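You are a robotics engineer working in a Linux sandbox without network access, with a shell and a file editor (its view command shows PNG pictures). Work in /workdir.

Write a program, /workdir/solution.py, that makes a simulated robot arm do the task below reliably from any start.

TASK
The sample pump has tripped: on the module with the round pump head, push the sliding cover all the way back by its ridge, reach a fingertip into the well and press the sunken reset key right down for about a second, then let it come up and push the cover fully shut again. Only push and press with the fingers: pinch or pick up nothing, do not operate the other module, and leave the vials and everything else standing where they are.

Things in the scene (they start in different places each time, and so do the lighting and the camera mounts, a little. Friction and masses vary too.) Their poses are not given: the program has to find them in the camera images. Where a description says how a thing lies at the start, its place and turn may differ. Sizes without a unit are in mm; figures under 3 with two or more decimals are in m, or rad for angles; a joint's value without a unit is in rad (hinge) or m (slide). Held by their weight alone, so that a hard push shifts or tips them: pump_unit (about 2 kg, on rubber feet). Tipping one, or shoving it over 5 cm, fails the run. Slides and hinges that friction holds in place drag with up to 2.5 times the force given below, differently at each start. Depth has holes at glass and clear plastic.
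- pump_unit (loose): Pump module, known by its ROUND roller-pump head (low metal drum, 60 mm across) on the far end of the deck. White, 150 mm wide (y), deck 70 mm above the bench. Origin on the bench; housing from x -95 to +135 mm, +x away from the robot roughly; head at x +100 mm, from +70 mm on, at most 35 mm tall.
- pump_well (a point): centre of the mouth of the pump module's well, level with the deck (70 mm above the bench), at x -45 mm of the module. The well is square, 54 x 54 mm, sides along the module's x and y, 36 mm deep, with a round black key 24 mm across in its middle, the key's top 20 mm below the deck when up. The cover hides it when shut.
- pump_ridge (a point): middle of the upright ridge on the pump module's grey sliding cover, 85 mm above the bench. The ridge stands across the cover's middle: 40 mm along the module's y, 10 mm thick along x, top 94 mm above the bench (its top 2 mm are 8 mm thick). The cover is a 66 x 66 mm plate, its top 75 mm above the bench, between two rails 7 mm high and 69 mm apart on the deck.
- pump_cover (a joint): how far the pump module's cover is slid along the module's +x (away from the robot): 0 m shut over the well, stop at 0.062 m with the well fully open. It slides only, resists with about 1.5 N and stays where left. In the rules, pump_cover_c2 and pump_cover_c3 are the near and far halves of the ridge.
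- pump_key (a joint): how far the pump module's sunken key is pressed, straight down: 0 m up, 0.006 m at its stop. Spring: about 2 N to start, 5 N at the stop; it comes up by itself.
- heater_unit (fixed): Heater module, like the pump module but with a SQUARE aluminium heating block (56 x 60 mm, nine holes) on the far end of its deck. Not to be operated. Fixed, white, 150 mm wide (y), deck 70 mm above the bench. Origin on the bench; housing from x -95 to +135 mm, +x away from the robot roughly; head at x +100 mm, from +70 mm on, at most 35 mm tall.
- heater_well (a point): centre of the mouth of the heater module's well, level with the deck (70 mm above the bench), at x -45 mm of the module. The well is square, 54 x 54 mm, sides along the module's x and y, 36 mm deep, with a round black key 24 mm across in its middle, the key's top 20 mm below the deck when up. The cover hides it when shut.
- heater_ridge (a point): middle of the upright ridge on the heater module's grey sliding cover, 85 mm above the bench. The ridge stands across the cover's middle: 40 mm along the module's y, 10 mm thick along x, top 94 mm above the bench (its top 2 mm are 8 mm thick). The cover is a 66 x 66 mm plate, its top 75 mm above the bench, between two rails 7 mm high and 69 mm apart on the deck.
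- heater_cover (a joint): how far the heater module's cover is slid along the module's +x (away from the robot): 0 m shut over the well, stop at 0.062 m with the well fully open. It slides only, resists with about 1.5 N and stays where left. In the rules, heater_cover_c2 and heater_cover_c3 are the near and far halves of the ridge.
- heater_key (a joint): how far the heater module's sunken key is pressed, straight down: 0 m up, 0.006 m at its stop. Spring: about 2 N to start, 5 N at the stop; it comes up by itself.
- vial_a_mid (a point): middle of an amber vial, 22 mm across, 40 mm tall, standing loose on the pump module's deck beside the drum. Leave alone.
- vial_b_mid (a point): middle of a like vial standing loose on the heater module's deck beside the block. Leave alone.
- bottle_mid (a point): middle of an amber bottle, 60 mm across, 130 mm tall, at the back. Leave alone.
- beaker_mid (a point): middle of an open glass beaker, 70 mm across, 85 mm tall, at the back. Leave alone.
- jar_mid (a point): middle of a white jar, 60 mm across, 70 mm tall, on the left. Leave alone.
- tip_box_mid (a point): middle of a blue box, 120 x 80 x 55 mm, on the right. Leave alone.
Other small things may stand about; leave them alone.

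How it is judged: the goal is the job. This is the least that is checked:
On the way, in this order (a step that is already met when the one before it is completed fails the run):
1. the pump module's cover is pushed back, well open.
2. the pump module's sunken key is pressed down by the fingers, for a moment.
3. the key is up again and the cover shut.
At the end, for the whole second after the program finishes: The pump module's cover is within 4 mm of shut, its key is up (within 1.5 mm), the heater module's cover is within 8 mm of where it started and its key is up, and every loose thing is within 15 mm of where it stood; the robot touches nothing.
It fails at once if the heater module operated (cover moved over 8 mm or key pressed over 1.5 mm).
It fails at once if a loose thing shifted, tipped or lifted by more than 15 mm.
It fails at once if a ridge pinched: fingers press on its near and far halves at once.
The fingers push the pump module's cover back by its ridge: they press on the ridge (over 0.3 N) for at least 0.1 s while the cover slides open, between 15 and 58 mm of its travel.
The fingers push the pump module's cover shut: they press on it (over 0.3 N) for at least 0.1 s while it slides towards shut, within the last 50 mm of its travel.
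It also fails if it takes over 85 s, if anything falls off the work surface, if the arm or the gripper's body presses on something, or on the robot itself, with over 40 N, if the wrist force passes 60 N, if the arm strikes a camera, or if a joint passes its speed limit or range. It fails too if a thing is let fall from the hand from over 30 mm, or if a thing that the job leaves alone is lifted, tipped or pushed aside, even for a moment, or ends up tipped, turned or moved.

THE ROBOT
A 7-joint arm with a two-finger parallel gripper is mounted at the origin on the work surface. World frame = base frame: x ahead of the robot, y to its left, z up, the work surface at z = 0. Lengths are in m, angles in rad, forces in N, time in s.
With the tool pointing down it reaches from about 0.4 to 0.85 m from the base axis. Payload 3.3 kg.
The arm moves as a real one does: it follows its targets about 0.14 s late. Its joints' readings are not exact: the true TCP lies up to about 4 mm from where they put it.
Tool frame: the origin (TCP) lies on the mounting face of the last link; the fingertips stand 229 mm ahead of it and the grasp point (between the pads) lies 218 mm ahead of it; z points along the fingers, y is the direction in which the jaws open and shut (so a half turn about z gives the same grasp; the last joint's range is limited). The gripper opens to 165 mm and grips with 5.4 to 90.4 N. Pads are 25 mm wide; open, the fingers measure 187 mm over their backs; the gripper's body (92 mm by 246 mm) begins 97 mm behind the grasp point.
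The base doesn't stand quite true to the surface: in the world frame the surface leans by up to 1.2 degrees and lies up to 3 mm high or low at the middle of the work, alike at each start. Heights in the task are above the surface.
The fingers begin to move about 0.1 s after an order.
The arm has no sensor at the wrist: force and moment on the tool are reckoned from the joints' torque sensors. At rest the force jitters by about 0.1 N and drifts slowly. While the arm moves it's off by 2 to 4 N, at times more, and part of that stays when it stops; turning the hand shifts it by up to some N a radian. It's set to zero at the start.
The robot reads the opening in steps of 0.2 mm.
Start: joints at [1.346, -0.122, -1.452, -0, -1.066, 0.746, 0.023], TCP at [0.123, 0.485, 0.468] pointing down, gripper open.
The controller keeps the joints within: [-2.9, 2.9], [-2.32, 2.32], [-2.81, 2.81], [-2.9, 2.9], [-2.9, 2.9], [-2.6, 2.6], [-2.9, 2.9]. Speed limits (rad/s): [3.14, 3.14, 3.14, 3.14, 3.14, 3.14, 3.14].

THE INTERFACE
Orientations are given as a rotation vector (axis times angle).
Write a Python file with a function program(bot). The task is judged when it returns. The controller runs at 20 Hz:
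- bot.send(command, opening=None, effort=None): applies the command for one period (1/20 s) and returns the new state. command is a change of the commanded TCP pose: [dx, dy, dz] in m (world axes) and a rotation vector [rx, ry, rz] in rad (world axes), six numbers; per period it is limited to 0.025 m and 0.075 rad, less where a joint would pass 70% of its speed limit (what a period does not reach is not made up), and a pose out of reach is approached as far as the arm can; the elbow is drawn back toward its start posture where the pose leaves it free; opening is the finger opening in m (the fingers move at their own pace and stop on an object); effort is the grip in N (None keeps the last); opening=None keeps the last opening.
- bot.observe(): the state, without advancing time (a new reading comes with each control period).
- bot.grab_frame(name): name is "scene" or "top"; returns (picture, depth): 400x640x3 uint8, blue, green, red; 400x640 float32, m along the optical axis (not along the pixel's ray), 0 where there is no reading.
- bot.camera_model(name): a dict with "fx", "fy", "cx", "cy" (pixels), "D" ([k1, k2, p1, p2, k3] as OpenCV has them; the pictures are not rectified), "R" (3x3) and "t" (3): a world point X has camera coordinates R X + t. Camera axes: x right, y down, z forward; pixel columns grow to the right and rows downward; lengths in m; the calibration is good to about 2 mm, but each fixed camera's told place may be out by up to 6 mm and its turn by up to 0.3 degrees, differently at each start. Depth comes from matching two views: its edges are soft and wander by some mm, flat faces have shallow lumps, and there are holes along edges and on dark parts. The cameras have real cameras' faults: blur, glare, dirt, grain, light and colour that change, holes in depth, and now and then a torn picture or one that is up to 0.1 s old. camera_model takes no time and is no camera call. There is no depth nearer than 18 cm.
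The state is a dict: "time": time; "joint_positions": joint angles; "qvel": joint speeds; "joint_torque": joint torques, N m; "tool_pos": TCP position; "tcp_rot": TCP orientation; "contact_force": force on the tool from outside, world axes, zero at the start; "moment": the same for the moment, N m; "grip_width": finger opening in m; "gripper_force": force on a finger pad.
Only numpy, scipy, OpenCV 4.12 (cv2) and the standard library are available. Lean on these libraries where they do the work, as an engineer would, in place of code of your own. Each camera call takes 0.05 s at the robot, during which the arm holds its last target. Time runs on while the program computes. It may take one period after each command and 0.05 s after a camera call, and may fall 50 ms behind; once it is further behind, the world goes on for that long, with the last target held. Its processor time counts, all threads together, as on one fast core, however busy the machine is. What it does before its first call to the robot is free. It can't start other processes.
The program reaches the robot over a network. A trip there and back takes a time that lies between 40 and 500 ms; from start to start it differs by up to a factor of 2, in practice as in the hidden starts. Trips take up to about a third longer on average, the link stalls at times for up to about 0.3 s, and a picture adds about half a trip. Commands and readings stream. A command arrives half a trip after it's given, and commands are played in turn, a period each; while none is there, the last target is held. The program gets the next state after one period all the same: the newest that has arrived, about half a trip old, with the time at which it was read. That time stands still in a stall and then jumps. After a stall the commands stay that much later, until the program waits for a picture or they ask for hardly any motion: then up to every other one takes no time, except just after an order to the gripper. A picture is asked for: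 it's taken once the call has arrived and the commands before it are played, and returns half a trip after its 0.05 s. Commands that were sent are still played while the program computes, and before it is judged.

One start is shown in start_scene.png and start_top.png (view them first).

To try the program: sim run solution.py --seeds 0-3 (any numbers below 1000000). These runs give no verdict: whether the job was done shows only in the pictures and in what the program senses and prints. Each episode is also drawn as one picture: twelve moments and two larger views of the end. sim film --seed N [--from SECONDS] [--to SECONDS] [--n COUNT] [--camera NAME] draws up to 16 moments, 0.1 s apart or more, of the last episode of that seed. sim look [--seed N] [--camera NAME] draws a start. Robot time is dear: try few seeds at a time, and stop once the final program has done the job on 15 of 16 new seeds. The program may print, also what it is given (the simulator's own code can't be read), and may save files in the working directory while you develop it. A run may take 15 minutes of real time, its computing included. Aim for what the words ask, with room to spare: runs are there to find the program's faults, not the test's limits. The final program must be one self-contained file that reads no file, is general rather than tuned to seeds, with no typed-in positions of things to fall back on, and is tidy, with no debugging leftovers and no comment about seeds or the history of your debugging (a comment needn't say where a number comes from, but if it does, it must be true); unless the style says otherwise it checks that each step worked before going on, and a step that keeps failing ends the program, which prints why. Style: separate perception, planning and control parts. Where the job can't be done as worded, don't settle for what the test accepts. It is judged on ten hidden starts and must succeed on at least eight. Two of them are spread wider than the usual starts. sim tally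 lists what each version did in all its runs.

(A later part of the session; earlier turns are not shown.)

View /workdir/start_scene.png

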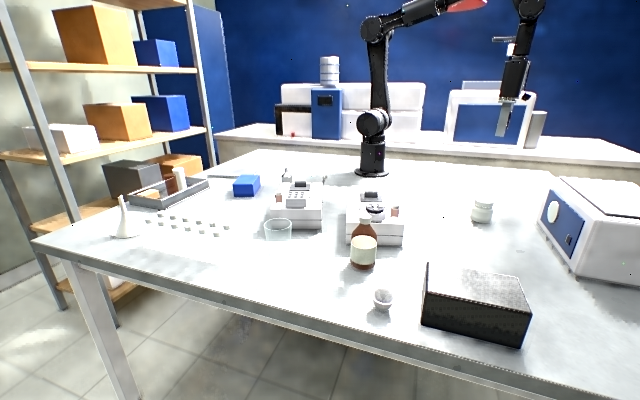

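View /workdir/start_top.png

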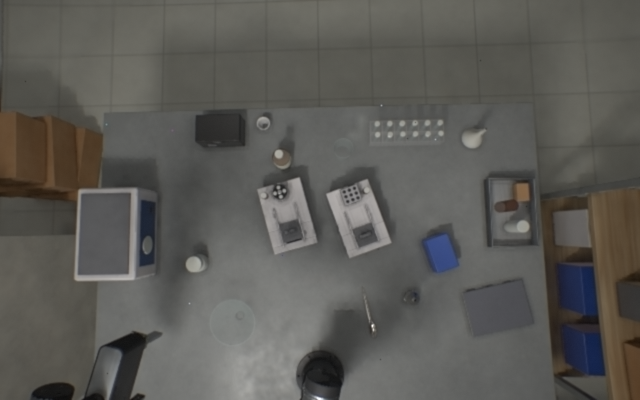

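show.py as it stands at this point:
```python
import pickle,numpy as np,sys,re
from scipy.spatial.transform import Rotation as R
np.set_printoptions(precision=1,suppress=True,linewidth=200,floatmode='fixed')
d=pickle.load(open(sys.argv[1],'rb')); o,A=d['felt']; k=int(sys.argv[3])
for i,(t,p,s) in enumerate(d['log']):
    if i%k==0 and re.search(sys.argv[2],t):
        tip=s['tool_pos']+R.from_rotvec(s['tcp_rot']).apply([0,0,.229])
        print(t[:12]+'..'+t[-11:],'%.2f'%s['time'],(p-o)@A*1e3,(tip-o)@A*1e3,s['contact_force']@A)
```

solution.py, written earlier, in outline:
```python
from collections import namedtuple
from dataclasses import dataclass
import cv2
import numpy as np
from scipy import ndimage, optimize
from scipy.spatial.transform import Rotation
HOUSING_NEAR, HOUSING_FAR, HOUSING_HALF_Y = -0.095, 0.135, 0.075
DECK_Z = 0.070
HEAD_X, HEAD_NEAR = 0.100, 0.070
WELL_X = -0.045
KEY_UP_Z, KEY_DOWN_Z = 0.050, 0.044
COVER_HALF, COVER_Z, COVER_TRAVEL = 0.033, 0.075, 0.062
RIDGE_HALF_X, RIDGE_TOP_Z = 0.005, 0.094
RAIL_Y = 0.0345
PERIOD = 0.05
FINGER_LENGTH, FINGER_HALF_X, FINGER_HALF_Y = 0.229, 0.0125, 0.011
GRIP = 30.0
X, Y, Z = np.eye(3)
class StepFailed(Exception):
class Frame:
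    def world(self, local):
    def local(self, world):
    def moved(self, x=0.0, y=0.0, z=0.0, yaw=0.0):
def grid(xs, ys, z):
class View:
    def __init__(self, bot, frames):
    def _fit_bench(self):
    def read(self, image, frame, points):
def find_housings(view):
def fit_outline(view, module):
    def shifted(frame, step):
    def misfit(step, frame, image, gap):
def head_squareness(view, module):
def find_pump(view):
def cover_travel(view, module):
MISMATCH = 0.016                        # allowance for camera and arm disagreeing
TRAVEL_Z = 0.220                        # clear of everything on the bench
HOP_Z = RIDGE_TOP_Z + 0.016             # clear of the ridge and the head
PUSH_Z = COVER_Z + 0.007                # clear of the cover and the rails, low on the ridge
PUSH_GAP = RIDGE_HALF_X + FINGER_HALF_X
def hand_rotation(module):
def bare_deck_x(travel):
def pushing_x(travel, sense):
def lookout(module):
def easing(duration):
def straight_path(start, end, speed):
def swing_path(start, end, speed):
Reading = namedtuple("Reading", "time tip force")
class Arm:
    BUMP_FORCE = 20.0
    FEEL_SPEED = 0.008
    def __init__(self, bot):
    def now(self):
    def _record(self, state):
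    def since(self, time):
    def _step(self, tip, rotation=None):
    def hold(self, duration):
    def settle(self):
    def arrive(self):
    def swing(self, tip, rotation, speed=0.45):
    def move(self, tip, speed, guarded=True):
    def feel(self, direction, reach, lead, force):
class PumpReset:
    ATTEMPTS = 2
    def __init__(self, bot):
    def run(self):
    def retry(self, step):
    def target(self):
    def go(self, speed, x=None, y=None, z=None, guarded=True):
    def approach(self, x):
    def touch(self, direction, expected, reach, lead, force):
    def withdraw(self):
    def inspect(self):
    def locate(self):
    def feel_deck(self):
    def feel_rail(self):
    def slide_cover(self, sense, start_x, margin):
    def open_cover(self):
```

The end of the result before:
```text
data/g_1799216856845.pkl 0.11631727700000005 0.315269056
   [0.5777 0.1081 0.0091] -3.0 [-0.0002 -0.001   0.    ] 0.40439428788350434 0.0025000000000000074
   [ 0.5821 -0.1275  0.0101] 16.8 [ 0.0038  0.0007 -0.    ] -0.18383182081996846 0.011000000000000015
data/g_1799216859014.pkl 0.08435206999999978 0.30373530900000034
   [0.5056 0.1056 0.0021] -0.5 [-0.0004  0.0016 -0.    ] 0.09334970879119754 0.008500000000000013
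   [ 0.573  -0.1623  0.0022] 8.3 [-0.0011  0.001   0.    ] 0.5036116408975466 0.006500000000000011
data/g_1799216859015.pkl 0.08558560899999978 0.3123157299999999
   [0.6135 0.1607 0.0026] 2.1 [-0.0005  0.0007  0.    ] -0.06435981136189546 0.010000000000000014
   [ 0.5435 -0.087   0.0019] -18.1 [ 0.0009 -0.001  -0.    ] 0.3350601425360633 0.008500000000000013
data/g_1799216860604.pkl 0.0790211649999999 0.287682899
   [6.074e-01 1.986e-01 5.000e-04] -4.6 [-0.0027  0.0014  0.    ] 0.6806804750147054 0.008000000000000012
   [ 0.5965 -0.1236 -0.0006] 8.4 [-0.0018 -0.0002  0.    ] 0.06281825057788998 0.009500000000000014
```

```bash
cd /workdir; cat solution.py wrap.py > dev.py; sim run dev.py --seeds 1; python3 show.py $(ls data/r_*|tail -1) 'feel_|touch|press|slide_cover/(go|settle)' 3
```

```text
seed 1: ran (53.68 s, 0.15 s of it while the program computed)
  peaks (forces smoothed over 0.04 s; joint_speed as a share of its limit): {'wrist_N': 12.01, 'joint_speed': 0.23}
  printed:
    pump module at [ 0.597 -0.124 -0.001], cover 9.5 mm open
    deck felt +5.1 mm from where it was seen
    rail felt -9.6 mm from where it was seen
    cover 62.5 mm open; stop felt +6.0 mm from where it was seen
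    key pressed 6.3 mm with 12.4 N for 1.5 s
    cover shut, seen at 0.5 mm -0.0002253191231466889
    done: the pump is reset
    data/r_1799217259784.pkl
seed 1 drawn, picture: /workdir/pics/film_6_1.png
1 run
feel_deck/go..eck/go/move 6.58 [ 27.7   9.6 104.5] [ 28.8   9.6 117.4] [-5.9  1.2  0.3]
feel_deck/go..eck/go/move 6.71 [27.7  9.6 98.7] [ 28.7   9.5 117.3] [-6.0  1.4  0.8]
feel_deck/go..eck/go/move 6.88 [27.7  9.6 90.0] [ 27.9   9.6 110.2] [-4.6  1.6 -0.2]
feel_deck/go..eck/go/move 7.01 [27.7  9.6 82.7] [ 26.6   9.8 104.9] [-3.9  0.9  0.8]
feel_deck/ar..settle/hold 7.15 [27.7  9.6 80.9] [26.8  9.7 99.5] [-4.8  0.6  0.7]
feel_deck/ar..settle/hold 7.33 [27.7  9.6 80.9] [27.9  9.3 89.6] [-5.5  0.8  0.6]
feel_deck/ar..settle/hold 7.98 [27.7  9.6 80.9] [27.6  9.4 81.0] [-5.5  1.0  0.7]
feel_deck/to../touch/feel 8.14 [27.6  9.4 79.8] [27.6  9.4 81.0] [-5.4  1.1  0.7]
feel_deck/to../touch/feel 8.30 [27.6  9.4 78.6] [27.6  9.3 81.0] [-5.6  1.0  0.8]
feel_deck/to../touch/feel 8.44 [27.6  9.4 78.0] [27.4  9.3 80.8] [-5.7  1.2  0.6]
feel_deck/to../touch/feel 8.62 [27.6  9.4 77.1] [27.2  9.5 79.5] [-5.7  1.3  0.7]
feel_deck/to../touch/feel 8.75 [27.6  9.4 75.9] [27.2  9.4 78.5] [-5.6  1.2  0.8]
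feel_deck/to../touch/feel 8.92 [27.6  9.4 74.9] [27.3  9.4 77.7] [-5.9  1.4  1.0]
feel_deck/to../touch/feel 9.06 [27.6  9.4 74.4] [27.4  9.4 77.2] [-5.6  1.3  0.8]
feel_deck/to../touch/feel 9.18 [27.6  9.4 73.7] [27.4  9.3 76.3] [-5.4  0.8  0.9]
feel_deck/to../touch/feel 9.33 [27.6  9.4 72.5] [27.3  9.4 75.2] [-5.5  1.5  0.9]
feel_deck/to../touch/feel 9.46 [27.6  9.4 71.8] [27.4  9.4 74.6] [-5.4  1.1  0.7]
feel_deck/to../touch/feel 9.64 [27.6  9.4 70.9] [27.4  9.3 73.6] [-5.3  1.2  1.1]
feel_deck/to../touch/feel 9.79 [27.6  9.4 69.8] [27.4  9.3 72.5] [-5.7  1.3  1.2]
feel_deck/to../touch/feel 9.93 [27.6  9.4 68.9] [27.3  9.3 71.7] [-5.9  1.4  1.0]
feel_deck/to../touch/feel 10.11 [27.6  9.4 68.2] [27.4  9.3 71.1] [-5.9  1.0  1.1]
feel_deck/to../touch/feel 10.24 [27.6  9.4 67.6] [27.4  9.3 70.3] [-5.4  0.8  0.7]
feel_deck/to../touch/feel 10.42 [27.6  9.4 67.0] [27.4  9.3 70.0] [-5.4  1.0  4.9]
feel_deck/to../touch/move 10.55 [27.5  9.4 69.1] [27.4  9.4 70.0] [-5.7  1.1  8.4]
feel_deck/to../touch/move 10.70 [27.4  9.4 73.0] [27.4  9.3 69.9] [-6.4  1.4 11.3]
feel_rail/go..ail/go/move 10.83 [27.4 13.3 73.0] [27.4  9.3 69.9] [-6.7  1.3 12.6]
feel_rail/go..ail/go/move 10.98 [27.4 17.1 73.0] [27.4  9.3 69.9] [-6.5  1.4 12.6]
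feel_rail/ar..settle/hold 11.11 [27.4 17.1 73.0] [27.4  9.3 70.0] [-5.1  0.9  6.8]
feel_rail/ar..settle/hold 11.32 [27.4 17.1 73.0] [27.6 12.1 70.4] [-4.7  0.4  0.2]
feel_rail/to../touch/feel 12.08 [27.4 18.7 72.9] [27.2 17.5 72.9] [-4.4 -0.3 -0.3]
feel_rail/to../touch/feel 12.20 [27.4 19.9 72.9] [27.2 17.3 72.9] [-4.4 -0.1 -0.5]
feel_rail/to../touch/feel 12.36 [27.4 20.3 72.9] [27.1 17.2 72.9] [-4.4 -0.1 -0.3]
feel_rail/to../touch/feel 12.53 [27.4 20.3 72.9] [26.9 17.3 72.9] [-4.6  0.0  0.1]
feel_rail/to../touch/feel 12.63 [27.4 20.4 72.9] [26.6 17.5 72.9] [-4.7  0.4  0.5]
feel_rail/to../touch/feel 12.82 [27.4 21.1 72.9] [26.6 18.5 72.9] [-4.9  0.5  0.4]
feel_rail/to../touch/feel 12.95 [27.4 22.0 72.9] [26.8 19.2 72.9] [-4.9  0.5  0.4]
feel_rail/to../touch/feel 13.10 [27.4 22.6 72.9] [26.9 19.8 72.8] [-4.8  0.2  0.3]
feel_rail/to../touch/feel 13.28 [27.4 23.2 72.9] [27.0 20.6 72.9] [-4.8  0.4  0.5]
feel_rail/to../touch/feel 13.43 [27.4 24.2 72.9] [27.1 21.5 72.9] [-4.6  0.4  0.8]
feel_rail/to../touch/feel 13.57 [27.4 24.9 72.9] [27.1 22.0 72.9] [-4.5  0.4  0.8]
feel_rail/to../touch/feel 13.72 [27.4 25.3 72.9] [27.1 22.5 72.8] [-4.7  0.5  0.5]
feel_rail/to../touch/feel 13.88 [27.4 26.1 72.9] [27.2 23.4 72.9] [-4.5 -0.1 -0.1]
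feel_rail/to../touch/feel 14.03 [27.4 26.4 72.9] [26.8 23.1 72.9] [-4.4  1.0 -0.1]
feel_rail/to../touch/feel 14.14 [27.4 26.4 72.9] [26.8 23.4 72.8] [-4.9 -0.5 -0.0]
feel_rail/to../touch/feel 14.30 [27.4 26.4 72.9] [26.8 23.4 72.9] [-4.7 -1.3 -0.4]
feel_rail/to../touch/feel 14.48 [27.4 26.4 72.9] [26.8 23.4 73.0] [-4.9 -2.2 -0.9]
feel_rail/to../touch/move 14.63 [27.3 25.9 72.9] [26.8 23.5 72.9] [-4.9 -4.2 -1.2]
feel_rail/to../touch/move 14.78 [26.9 21.1 72.9] [26.8 23.5 72.9] [-5.0 -4.5 -1.2]
open_cover/s..ver/go/move 16.57 [-80.0   0.0 109.6] [-40.1   6.8 110.6] [-5.1  0.8 -0.4]
open_cover/s..ver/go/move 16.73 [-80.0   0.0 104.4] [-62.1   2.7 110.5] [-6.5  1.5  0.2]
open_cover/s..ver/go/move 16.87 [-80.0   0.0  96.0] [-74.7  -0.9 110.3] [-4.6  1.8 -0.3]
open_cover/s..ver/go/move 16.99 [-80.0  -0.0  87.6] [-79.7  -1.6 110.1] [-5.7  0.7  0.1]
open_cover/s..ver/go/move 17.10 [-80.0  -0.0  82.4] [-80.4  -1.4 108.9] [-5.1  1.1  0.5]
open_cover/s..ver/go/move 18.12 [-80.1  -0.8  82.1] [-80.1  -0.8  82.1] [-5.0  1.8  0.3]
open_cover/s..ver/go/move 18.27 [-78.8  -0.8  82.1] [-80.2  -0.7  82.0] [-5.0  1.7  0.3]
open_cover/s..ver/go/move 18.40 [-76.2  -0.7  82.1] [-80.2  -0.7  82.0] [-5.0  1.7  0.3]
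open_cover/s..ver/go/move 18.57 [-72.6  -0.7  82.1] [-80.1  -0.7  81.8] [-5.0  1.7  0.2]
open_cover/s..ver/go/move 18.71 [-68.0  -0.6  82.1] [-79.8  -0.5  80.9] [-4.8  1.1  0.4]
open_cover/s..ver/go/move 18.86 [-62.8  -0.6  82.0] [-78.9   0.1  80.2] [-5.0  0.7  0.0]
open_cover/s..ver/go/move 19.03 [-57.2  -0.5  82.0] [-73.9  -0.3  81.2] [-5.5 -0.2 -0.2]
open_cover/s..ver/go/move 19.14 [-51.3  -0.4  82.0] [-70.5  -0.4  81.6] [-5.4 -0.0  0.1]
open_cover/s..ver/go/move 19.33 [-45.5  -0.3  82.0] [-63.9  -0.4  81.9] [-4.6  0.4 -0.3]
open_cover/s..ver/go/move 19.44 [-39.8  -0.2  82.0] [-59.8  -0.3  81.9] [-4.9  0.0 -0.6]
open_cover/s..ver/go/move 19.62 [-34.6  -0.2  82.0] [-53.0  -0.2  81.9] [-7.1 -0.5  0.5]
open_cover/s..ver/go/move 19.77 [-30.1  -0.1  82.0] [-48.5  -0.2  81.9] [-8.2 -0.1  0.5]
open_cover/s..ver/go/move 19.93 [-26.4  -0.1  82.0] [-41.5  -0.1  81.9] [-7.7 -0.2  1.1]
open_cover/s..ver/go/move 20.07 [-23.9  -0.0  82.0] [-36.5  -0.1  81.8] [-8.3 -0.1  0.6]
open_cover/s..ver/go/move 20.23 [-22.6  -0.0  82.0] [-31.3  -0.1  81.9] [-8.1 -0.2  1.0]
open_cover/s..settle/hold 20.38 [-22.5  -0.0  82.0] [-27.2  -0.0  81.9] [-7.1  0.3  0.3]
open_cover/s..settle/hold 20.52 [-22.5  -0.0  82.0] [-24.5  -0.0  81.9] [-7.1 -0.5  0.6]
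open_cover/s../touch/feel 21.20 [-22.1  -0.0  82.0] [-22.6   0.0  81.9] [-7.3 -1.8  1.1]
open_cover/s../touch/feel 21.37 [-20.9  -0.0  82.0] [-22.6   0.0  81.9] [-7.3 -1.8  1.0]
open_cover/s../touch/feel 21.52 [-19.7  -0.0  82.0] [-22.6   0.0  81.9] [-7.5 -1.8  1.1]
open_cover/s../touch/feel 21.68 [-18.5  -0.0  82.0] [-22.1   0.1  81.9] [-7.7 -1.9  1.4]
open_cover/s../touch/feel 21.82 [-17.3  -0.0  82.0] [-21.0   0.1  81.9] [-7.3 -1.3  1.4]
open_cover/s../touch/feel 21.98 [-16.2  -0.0  82.0] [-19.7   0.0  81.9] [-8.0 -1.4  0.7]
open_cover/s../touch/feel 22.09 [-15.1  -0.0  82.0] [-18.8   0.1  81.9] [-7.5 -1.3  1.1]
open_cover/s../touch/feel 22.22 [-14.0  -0.0  82.0] [-17.8   0.1  81.9] [-7.6 -1.3  0.9]
open_cover/s../touch/feel 22.41 [-13.1  -0.0  82.0] [-16.4   0.1  81.9] [-7.6 -1.2  1.2]
open_cover/s../touch/feel 22.56 [-11.9  -0.0  82.0] [-15.4   0.0  81.9] [-7.6 -1.2  1.6]
open_cover/s../touch/feel 22.66 [-11.0  -0.0  82.0] [-14.6   0.1  81.9] [-7.7 -0.7  1.6]
open_cover/s../touch/feel 22.86 [-9.9 -0.0 82.0] [-13.3   0.1  81.9] [-7.2 -0.6  1.8]
open_cover/s../touch/feel 23.02 [-8.7 -0.0 82.0] [-12.0   0.1  81.9] [-7.4  0.0  1.9]
open_cover/s../touch/feel 23.14 [-7.5 -0.0 82.0] [-11.3   0.1  81.9] [-7.4  0.2  2.2]
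open_cover/s../touch/feel 23.33 [-7.0 -0.0 82.0] [-10.5   0.0  82.0] [-7.5 -0.1  2.2]
open_cover/s../touch/feel 23.47 [-5.9 -0.0 82.0] [-9.5  0.1 81.9] [-7.2  0.0  2.1]
open_cover/s../touch/feel 23.58 [-4.8 -0.0 82.0] [-8.5  0.0 82.0] [-7.2  0.4  1.9]
open_cover/s../touch/feel 23.77 [-3.7 -0.0 82.0] [-7.3  0.2 81.9] [-7.1 -0.1  1.6]
open_cover/s../touch/feel 23.88 [-2.9 -0.0 82.0] [-6.6  0.1 81.9] [-7.0 -0.3  1.7]
open_cover/s../touch/feel 24.07 [-1.8 -0.0 82.0] [-5.2  0.1 81.9] [-7.2 -0.3  1.2]
open_cover/s../touch/feel 24.21 [-0.6 -0.0 82.0] [-4.2  0.1 81.9] [-7.4 -0.1  1.4]
open_cover/s../touch/feel 24.36 [ 0.6 -0.0 82.0] [-3.1  0.1 82.0] [-7.7 -0.1  1.5]
open_cover/s../touch/feel 24.53 [ 1.4 -0.0 82.0] [-2.0  0.1 81.9] [-7.6  0.2  1.5]
open_cover/s../touch/feel 24.68 [ 2.6 -0.0 82.0] [-0.8  0.1 81.9] [-7.2  0.2  1.6]
open_cover/s../touch/feel 24.77 [ 3.4 -0.0 82.0] [-0.6  0.1 81.9] [-8.3  0.3  2.5]
open_cover/s../touch/feel 24.88 [ 3.4 -0.0 82.0] [-0.5  0.1 81.9] [-9.6  0.5  3.6]
open_cover/s../touch/move 25.11 [ 1.7  0.0 82.0] [-0.5  0.1 81.9] [-11.9   1.7   5.5]
open_cover/s../touch/move 25.28 [-3.0  0.1 81.9] [-0.5  0.1 82.0] [-12.9   2.3   6.6]
press_key/go..key/go/move 32.08 [-45.0  -0.0 107.0] [-45.0   0.3 119.9] [-5.7  0.8  0.5]
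press_key/go..key/go/move 32.32 [-45.0   0.0  99.9] [-44.8  -0.0 115.8] [-5.4  0.8  1.0]
press_key/go..key/go/move 32.47 [-45.0   0.0  91.0] [-45.7   0.1 110.0] [-5.4  1.4  1.1]
press_key/go..key/go/move 32.59 [-45.0   0.0  83.0] [-45.3  -0.1 106.5] [-6.0  0.9  0.6]
press_key/go..key/go/move 32.77 [-45.0   0.0  78.4] [-45.4  -0.2  98.8] [-5.9  1.1  0.2]
press_key/go..key/go/move 32.89 [-45.0   0.0  77.3] [-45.6  -0.1  94.3] [-5.3  0.6  0.9]
press_key/go..key/go/move 33.06 [-45.0   0.0  73.9] [-45.1  -0.3  85.4] [-5.7  0.7  0.7]
press_key/go..key/go/move 33.22 [-45.0   0.0  68.8] [-45.5  -0.2  79.4] [-5.5  0.8  0.4]
press_key/go..key/go/move 33.36 [-45.0   0.0  63.2] [-45.3  -0.4  77.1] [-5.3  0.8  0.7]
press_key/go..key/go/move 33.47 [-45.0   0.0  58.1] [-45.1  -0.5  74.9] [-5.6  0.9  0.5]
press_key/go..key/go/move 33.65 [-45.0   0.0  54.7] [-45.3  -0.4  69.0] [-5.7  0.5  0.2]
press_key/ar..settle/hold 33.77 [-45.0   0.0  54.0] [-45.4  -0.5  64.3] [-4.5  1.1  0.1]
press_key/ar..settle/hold 33.93 [-45.0   0.0  54.0] [-45.5  -0.4  58.8] [-5.2  0.9  0.1]
press_key/ar..settle/hold 34.60 [-45.0   0.0  54.0] [-45.4  -0.5  53.9] [-4.7  0.6  0.4]
press_key/go..key/go/move 34.77 [-45.4  -0.5  53.1] [-45.3  -0.4  54.0] [-4.8  0.5  0.2]
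press_key/go..key/go/move 34.90 [-45.4  -0.5  51.0] [-45.3  -0.3  54.0] [-4.7  0.5  0.2]
press_key/go..key/go/move 35.05 [-45.4  -0.5  48.2] [-45.2  -0.3  54.0] [-4.8  0.4  0.2]
press_key/go..key/go/move 35.23 [-45.4  -0.5  45.3] [-45.3  -0.3  53.3] [-4.8  0.6  0.5]
press_key/go..key/go/move 35.38 [-45.4  -0.5  42.9] [-45.3  -0.3  51.4] [-5.3  0.4  0.2]
press_key/go..key/go/move 35.46 [-45.4  -0.5  41.6] [-45.3  -0.3  50.1] [-5.6  0.3  0.4]
press_key/ho..ss_key/hold 35.65 [-45.4  -0.5  41.5] [-45.3  -0.3  47.2] [-5.6  0.7  3.5]
press_key/ho..ss_key/hold 35.83 [-45.4  -0.5  41.5] [-45.3  -0.3  44.2] [-5.5  1.6  5.4]
press_key/ho..ss_key/hold 35.88 [-45.4  -0.5  41.5] [-45.3  -0.3  43.8] [-5.3  1.6  9.3]
press_key/ho..ss_key/hold 36.13 [-45.4  -0.5  41.5] [-45.3  -0.3  43.7] [-6.8  1.9 12.9]
press_key/ho..ss_key/hold 36.27 [-45.4  -0.5  41.5] [-45.3  -0.3  43.7] [-6.9  1.9 12.8]
press_key/ho..ss_key/hold 36.42 [-45.4  -0.5  41.5] [-45.3  -0.3  43.7] [-6.8  1.9 12.9]
press_key/go..key/go/move 36.57 [-45.4  -0.5  41.9] [-45.3  -0.3  43.7] [-6.8  1.9 12.9]
press_key/go..key/go/move 36.70 [-45.4  -0.5  43.6] [-45.3  -0.3  43.7] [-7.0  2.0 12.8]
press_key/go..key/go/move 36.87 [-45.4  -0.5  46.3] [-45.3  -0.3  43.7] [-6.8  1.8 12.9]
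press_key/go..key/go/move 37.03 [-45.4  -0.5  49.2] [-45.3  -0.3  43.7] [-6.8  1.8 12.8]
press_key/go..key/go/move 37.11 [-45.4  -0.5  51.9] [-45.3  -0.3  43.7] [-6.9  1.9 12.9]
press_key/go..key/go/move 37.27 [-45.4  -0.5  53.6] [-45.3  -0.3  43.8] [-5.4  1.3  7.7]
press_key/se..settle/hold 37.48 [-45.4  -0.5  54.0] [-45.3  -0.2  46.1] [-4.6  0.8  3.8]
press_key/se..settle/hold 37.62 [-45.4  -0.5  54.0] [-45.4  -0.3  48.6] [-4.1  0.6  2.0]
press_key/se..settle/hold 38.21 [-45.4  -0.5  54.0] [-45.3  -0.2  53.8] [-4.6  1.2 -0.5]
shut_cover/s..ver/go/move 40.23 [ 46.0   0.0 106.7] [ -4.7  -0.3 110.4] [-6.4  1.5  0.9]
shut_cover/s..ver/go/move 40.33 [46.0 -0.0 99.0] [  9.5  -0.2 110.3] [-5.8  1.3 -0.5]
shut_cover/s..ver/go/move 40.53 [46.0  0.0 90.2] [ 35.4   0.6 110.1] [-4.3  1.1 -0.1]
shut_cover/s..ver/go/move 40.68 [46.0  0.0 83.6] [ 45.0   1.9 109.8] [-4.0  0.8  0.6]
shut_cover/s..ver/go/move 41.89 [45.5  0.2 82.1] [46.1  0.2 82.1] [-5.8  1.4  1.2]
shut_cover/s..ver/go/move 42.00 [43.6  0.2 82.1] [46.1  0.2 82.0] [-5.6  1.4  1.3]
shut_cover/s..ver/go/move 42.12 [40.6  0.2 82.1] [46.1  0.2 82.1] [-5.6  1.4  1.2]
shut_cover/s..ver/go/move 42.26 [36.7  0.2 82.1] [46.0  0.2 81.7] [-5.7  1.5  1.3]
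shut_cover/s..ver/go/move 42.50 [32.0  0.2 82.1] [43.6  0.2 80.1] [-5.1  1.7  0.2]
shut_cover/s..ver/go/move 42.63 [26.8  0.2 82.1] [41.0  0.2 80.9] [-5.2  1.7  0.2]
shut_cover/s..ver/go/move 42.78 [21.2  0.1 82.0] [37.2  0.2 81.6] [-5.4 -0.2 -0.8]
shut_cover/s..ver/go/move 42.95 [15.3  0.1 82.0] [33.5  0.1 81.9] [-2.8  1.7 -2.3]
shut_cover/s..ver/go/move 43.09 [ 9.3  0.1 82.0] [28.3  0.1 81.9] [-2.9  1.0 -2.1]
shut_cover/s..ver/go/move 43.23 [ 3.5  0.1 82.0] [23.1  0.1 81.9] [-3.0  1.5 -2.2]
shut_cover/s..ver/go/move 43.40 [-2.2  0.1 82.0] [16.3  0.1 81.9] [-2.0  0.9 -2.7]
shut_cover/s..ver/go/move 43.51 [-7.4  0.0 82.0] [11.9  0.0 81.9] [-1.2  0.8 -2.4]
shut_cover/s..ver/go/move 43.71 [-12.0   0.0  82.0] [ 4.0  0.0 82.0] [-1.6 -0.1 -3.2]
shut_cover/s..ver/go/move 43.77 [-15.9   0.0  82.0] [ 1.4  0.0 82.0] [-1.6  0.2 -3.3]
shut_cover/s..ver/go/move 43.98 [-18.9   0.0  82.0] [-6.0 -0.0 82.0] [-2.3  0.2 -1.5]
shut_cover/s..ver/go/move 44.12 [-20.8   0.0  82.0] [-10.4  -0.0  82.0] [-2.3  0.0 -1.3]
shut_cover/s..ver/go/move 44.25 [-21.5   0.0  82.0] [-14.2  -0.0  81.9] [-2.4  0.7 -2.5]
shut_cover/s..settle/hold 44.45 [-21.5   0.0  82.0] [-18.5  -0.1  81.9] [-2.7  1.1 -2.1]
shut_cover/s..settle/hold 44.58 [-21.5   0.0  82.0] [-20.4  -0.1  81.9] [-2.3  0.2 -3.2]
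shut_cover/s../touch/feel 45.21 [-22.3   0.0  82.0] [-21.6  -0.1  82.0] [-2.2 -0.2 -3.0]
shut_cover/s../touch/feel 45.41 [-23.5   0.0  82.0] [-21.6  -0.1  81.9] [-2.1 -0.2 -3.0]
shut_cover/s../touch/feel 45.57 [-24.7   0.0  82.0] [-21.7  -0.0  81.9] [-2.1 -0.6 -3.0]
shut_cover/s../touch/feel 45.72 [-25.9   0.0  82.0] [-22.1  -0.0  81.9] [-2.2 -1.0 -2.9]
shut_cover/s../touch/feel 45.88 [-26.9   0.0  82.0] [-23.3  -0.1  82.0] [-2.6 -1.0 -2.5]
shut_cover/s../touch/feel 45.97 [-27.7   0.0  82.0] [-24.1  -0.1  81.9] [-2.7 -0.5 -2.3]
shut_cover/s../touch/feel 46.17 [-28.8   0.0  82.0] [-25.7  -0.1  81.9] [-3.5 -0.6 -2.8]
shut_cover/s../touch/feel 46.28 [-29.8   0.0  82.0] [-26.4  -0.1  82.0] [-3.2 -0.5 -2.2]
shut_cover/s../touch/feel 46.46 [-31.0   0.0  82.0] [-27.4  -0.1  81.9] [-2.2 -0.7 -2.4]
shut_cover/s../touch/feel 46.62 [-31.4   0.0  82.0] [-27.5  -0.1  82.0] [-0.8 -1.2 -3.4]
shut_cover/s../touch/feel 46.73 [-31.5   0.0  82.0] [-27.4  -0.1  82.0] [-0.4 -0.7 -3.9]
shut_cover/s../touch/move 46.92 [-31.0  -0.0  82.0] [-28.7   0.1  82.1] [ 0.5 -0.1 -3.6]
shut_cover/s../touch/move 47.07 [-26.5  -0.0  82.0] [-29.4   0.2  82.0] [ 0.2 -0.2 -3.7]
```

```bash
cd /workdir; cat > chk.py <<'E'
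from solution import *
import pickle,sys
class B:
    def __init__(s,d): s.d=d; s.i=-1
    def camera_model(s,n): return s.d['top_m']
    def grab_frame(s,n): s.i+=1; return s.d['top'][s.i]
ims=[]
for f in sys.argv[1:]:
    d=pickle.load(open(f,'rb')); b=B(d); m0=Frame(*d['seen']); col=[]; out=f
    n=len(d['top'])//3
    for k in range(n):
        v=View(b,3); m=fit_outline(v,m0); r=m0.axes.T@m.axes
        try: tr=cover_travel(v,m)*1e3
        except Exception: tr=np.nan
        out+=' | %s yaw %.2f s %.1f'%((m0.local(m.origin)[:2]*1e3).round(1),np.degrees(r[1,0]),tr)
        if k==0: out+=' sq '+str([round(head_squareness(v,fit_outline(v,h)),2) for h in find_housings(v)])
        if k in(0,n-2,n-1): col.append(v.read(v.grey,m0,grid(np.arange(.15,-.11,-.001),np.arange(.09,-.09,-.001),.072)))
    print(out); col+=[col[0]*0]*(3-len(col)); ims.append(np.vstack(col))
cv2.imwrite('pics/c.png',np.hstack(ims).astype(np.uint8))
E
python3 chk.py data/r_*;  python3 show.py $(ls data/r_*|tail -1) 'shut_cover.*(touch|withdraw)' 1 | tail -45
```

View /workdir/pics/c.png

View /workdir/pics/film_6_1.png

```text
data/r_1799217259784.pkl | [0. 0.] yaw -0.00 s 9.5 sq [np.float64(0.64), np.float64(0.04)] | [-0.4  0.1] yaw 0.03 s 62.5 | [-2.5  0.4] yaw -0.18 s 0.5
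shut_cover/s../touch/feel 45.92 [-27.4   0.0  82.0] [-23.7  -0.1  81.9] [-2.7 -0.7 -2.3]
shut_cover/s../touch/feel 45.97 [-27.7   0.0  82.0] [-24.1  -0.1  81.9] [-2.7 -0.5 -2.3]
shut_cover/s../touch/feel 46.02 [-28.1   0.0  82.0] [-24.4  -0.1  82.0] [-3.0 -0.6 -2.6]
shut_cover/s../touch/feel 46.11 [-28.4   0.0  82.0] [-25.2  -0.1  81.9] [-3.2 -0.1 -2.7]
shut_cover/s../touch/feel 46.17 [-28.8   0.0  82.0] [-25.7  -0.1  81.9] [-3.5 -0.6 -2.8]
shut_cover/s../touch/feel 46.18 [-29.2   0.0  82.0] [-25.8  -0.1  81.9] [-3.2 -0.7 -2.6]
shut_cover/s../touch/feel 46.18 [-29.6   0.0  82.0] [-25.8  -0.1  81.9] [-3.2 -0.7 -2.6]
shut_cover/s../touch/feel 46.28 [-29.8   0.0  82.0] [-26.4  -0.1  82.0] [-3.2 -0.5 -2.2]
shut_cover/s../touch/feel 46.33 [-30.2   0.0  82.0] [-26.9  -0.1  81.9] [-3.2 -0.6 -1.6]
shut_cover/s../touch/feel 46.38 [-30.6   0.0  82.0] [-27.2  -0.1  81.9] [-3.3 -0.9 -1.9]
shut_cover/s../touch/feel 46.46 [-31.0   0.0  82.0] [-27.4  -0.1  81.9] [-2.2 -0.7 -2.4]
shut_cover/s../touch/feel 46.51 [-31.4   0.0  82.0] [-27.4  -0.1  82.0] [-2.0 -1.1 -2.6]
shut_cover/s../touch/feel 46.58 [-31.4   0.0  82.0] [-27.4  -0.1  81.9] [-1.3 -1.4 -3.0]
shut_cover/s../touch/feel 46.62 [-31.4   0.0  82.0] [-27.5  -0.1  82.0] [-0.8 -1.2 -3.4]
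shut_cover/s../touch/feel 46.67 [-31.5   0.0  82.0] [-27.4  -0.1  82.0] [-0.6 -0.9 -3.6]
shut_cover/s../touch/feel 46.69 [-31.5   0.0  82.0] [-27.4  -0.1  82.0] [-0.5 -0.7 -3.8]
shut_cover/s../touch/feel 46.73 [-31.5   0.0  82.0] [-27.4  -0.1  82.0] [-0.4 -0.7 -3.9]
shut_cover/s../touch/feel 46.77 [-31.5   0.0  82.0] [-27.4  -0.1  82.0] [ 0.7 -0.6 -4.3]
shut_cover/s../touch/feel 46.83 [-31.5   0.0  82.0] [-27.7  -0.0  82.0] [ 0.4 -0.5 -4.0]
shut_cover/s../touch/move 46.92 [-31.0  -0.0  82.0] [-28.7   0.1  82.1] [ 0.5 -0.1 -3.6]
shut_cover/s../touch/move 46.97 [-29.7  -0.0  82.0] [-29.1   0.2  82.0] [ 0.2 -0.3 -3.7]
shut_cover/s../touch/move 47.02 [-28.1  -0.0  82.0] [-29.4   0.3  82.0] [ 0.2 -0.0 -3.6]
shut_cover/s../touch/move 47.07 [-26.5  -0.0  82.0] [-29.4   0.2  82.0] [ 0.2 -0.2 -3.7]
shut_cover/s../touch/move 47.11 [-25.2  -0.0  82.0] [-29.5   0.2  82.0] [ 0.4 -0.1 -3.7]
shut_cover/s../touch/move 47.16 [-24.7  -0.0  82.0] [-29.5   0.2  82.0] [ 0.4 -0.1 -3.7]
shut_cover/i..raw/go/move 47.21 [-24.7  -0.0  82.7] [-29.5   0.2  82.0] [ 0.4 -0.2 -3.6]
shut_cover/i..raw/go/move 47.27 [-24.7  -0.0  84.8] [-29.4   0.3  82.0] [ 0.4 -0.1 -3.7]
shut_cover/i..raw/go/move 47.32 [-24.7  -0.0  88.0] [-29.4   0.2  82.0] [ 0.5 -0.1 -3.7]
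shut_cover/i..raw/go/move 47.37 [-24.7  -0.0  92.2] [-29.4   0.2  82.0] [-0.1  0.1 -2.3]
shut_cover/i..raw/go/move 47.39 [-24.7  -0.0  97.3] [-29.4   0.2  81.9] [-0.5  0.1 -1.4]
shut_cover/i..raw/go/move 47.44 [-24.7  -0.0 103.2] [-29.5   0.3  81.9] [-1.0 -1.1 -1.4]
shut_cover/i..raw/go/move 47.49 [-24.7  -0.0 109.6] [-29.4   0.3  81.9] [-2.8 -1.1 -0.5]
shut_cover/i..raw/go/move 47.56 [-24.7  -0.0 116.5] [-29.4   0.2  81.8] [-3.8 -0.3  0.0]
shut_cover/i..raw/go/move 47.61 [-24.7  -0.0 123.7] [-29.3   0.3  81.9] [-4.6 -0.1 -0.7]
shut_cover/i..raw/go/move 47.67 [-24.7  -0.0 131.0] [-29.0   0.3  83.0] [-5.2  0.0 -0.9]
shut_cover/i..raw/go/move 47.72 [-24.7  -0.0 138.3] [-28.3   0.1  85.0] [-4.5  0.6 -0.2]
shut_cover/i..raw/go/move 47.77 [-24.7  -0.0 145.5] [-27.2  -0.1  87.7] [-4.5  1.1 -0.6]
shut_cover/i..raw/go/move 47.81 [-24.7  -0.0 152.4] [-26.5  -0.1  90.6] [-4.1  0.7 -0.5]
shut_cover/i..raw/go/move 47.86 [-24.7  -0.0 158.8] [-26.4   0.0  95.1] [-4.7  1.4 -0.8]
shut_cover/i..raw/go/move 47.91 [-24.7  -0.0 164.7] [-26.0   0.1 100.8] [-4.4  1.0 -0.6]
shut_cover/i..raw/go/move 47.92 [-24.7  -0.0 169.8] [-26.0   0.1 101.9] [-4.2  1.1 -0.4]
shut_cover/i..raw/go/move 47.97 [-24.7  -0.0 174.0] [-25.7   0.0 108.5] [-4.7  1.2 -0.7]
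shut_cover/i..raw/go/move 48.02 [-24.7  -0.0 177.3] [-25.3   0.1 115.6] [-4.4  1.4  0.4]
shut_cover/i..raw/go/move 48.11 [-24.7  -0.0 179.3] [-24.8   0.1 129.3] [-4.4  1.2  0.1]
shut_cover/i..raw/go/move 48.16 [-24.7  -0.0 180.0] [-24.6   0.0 136.5] [-5.0  0.1  1.6]
```

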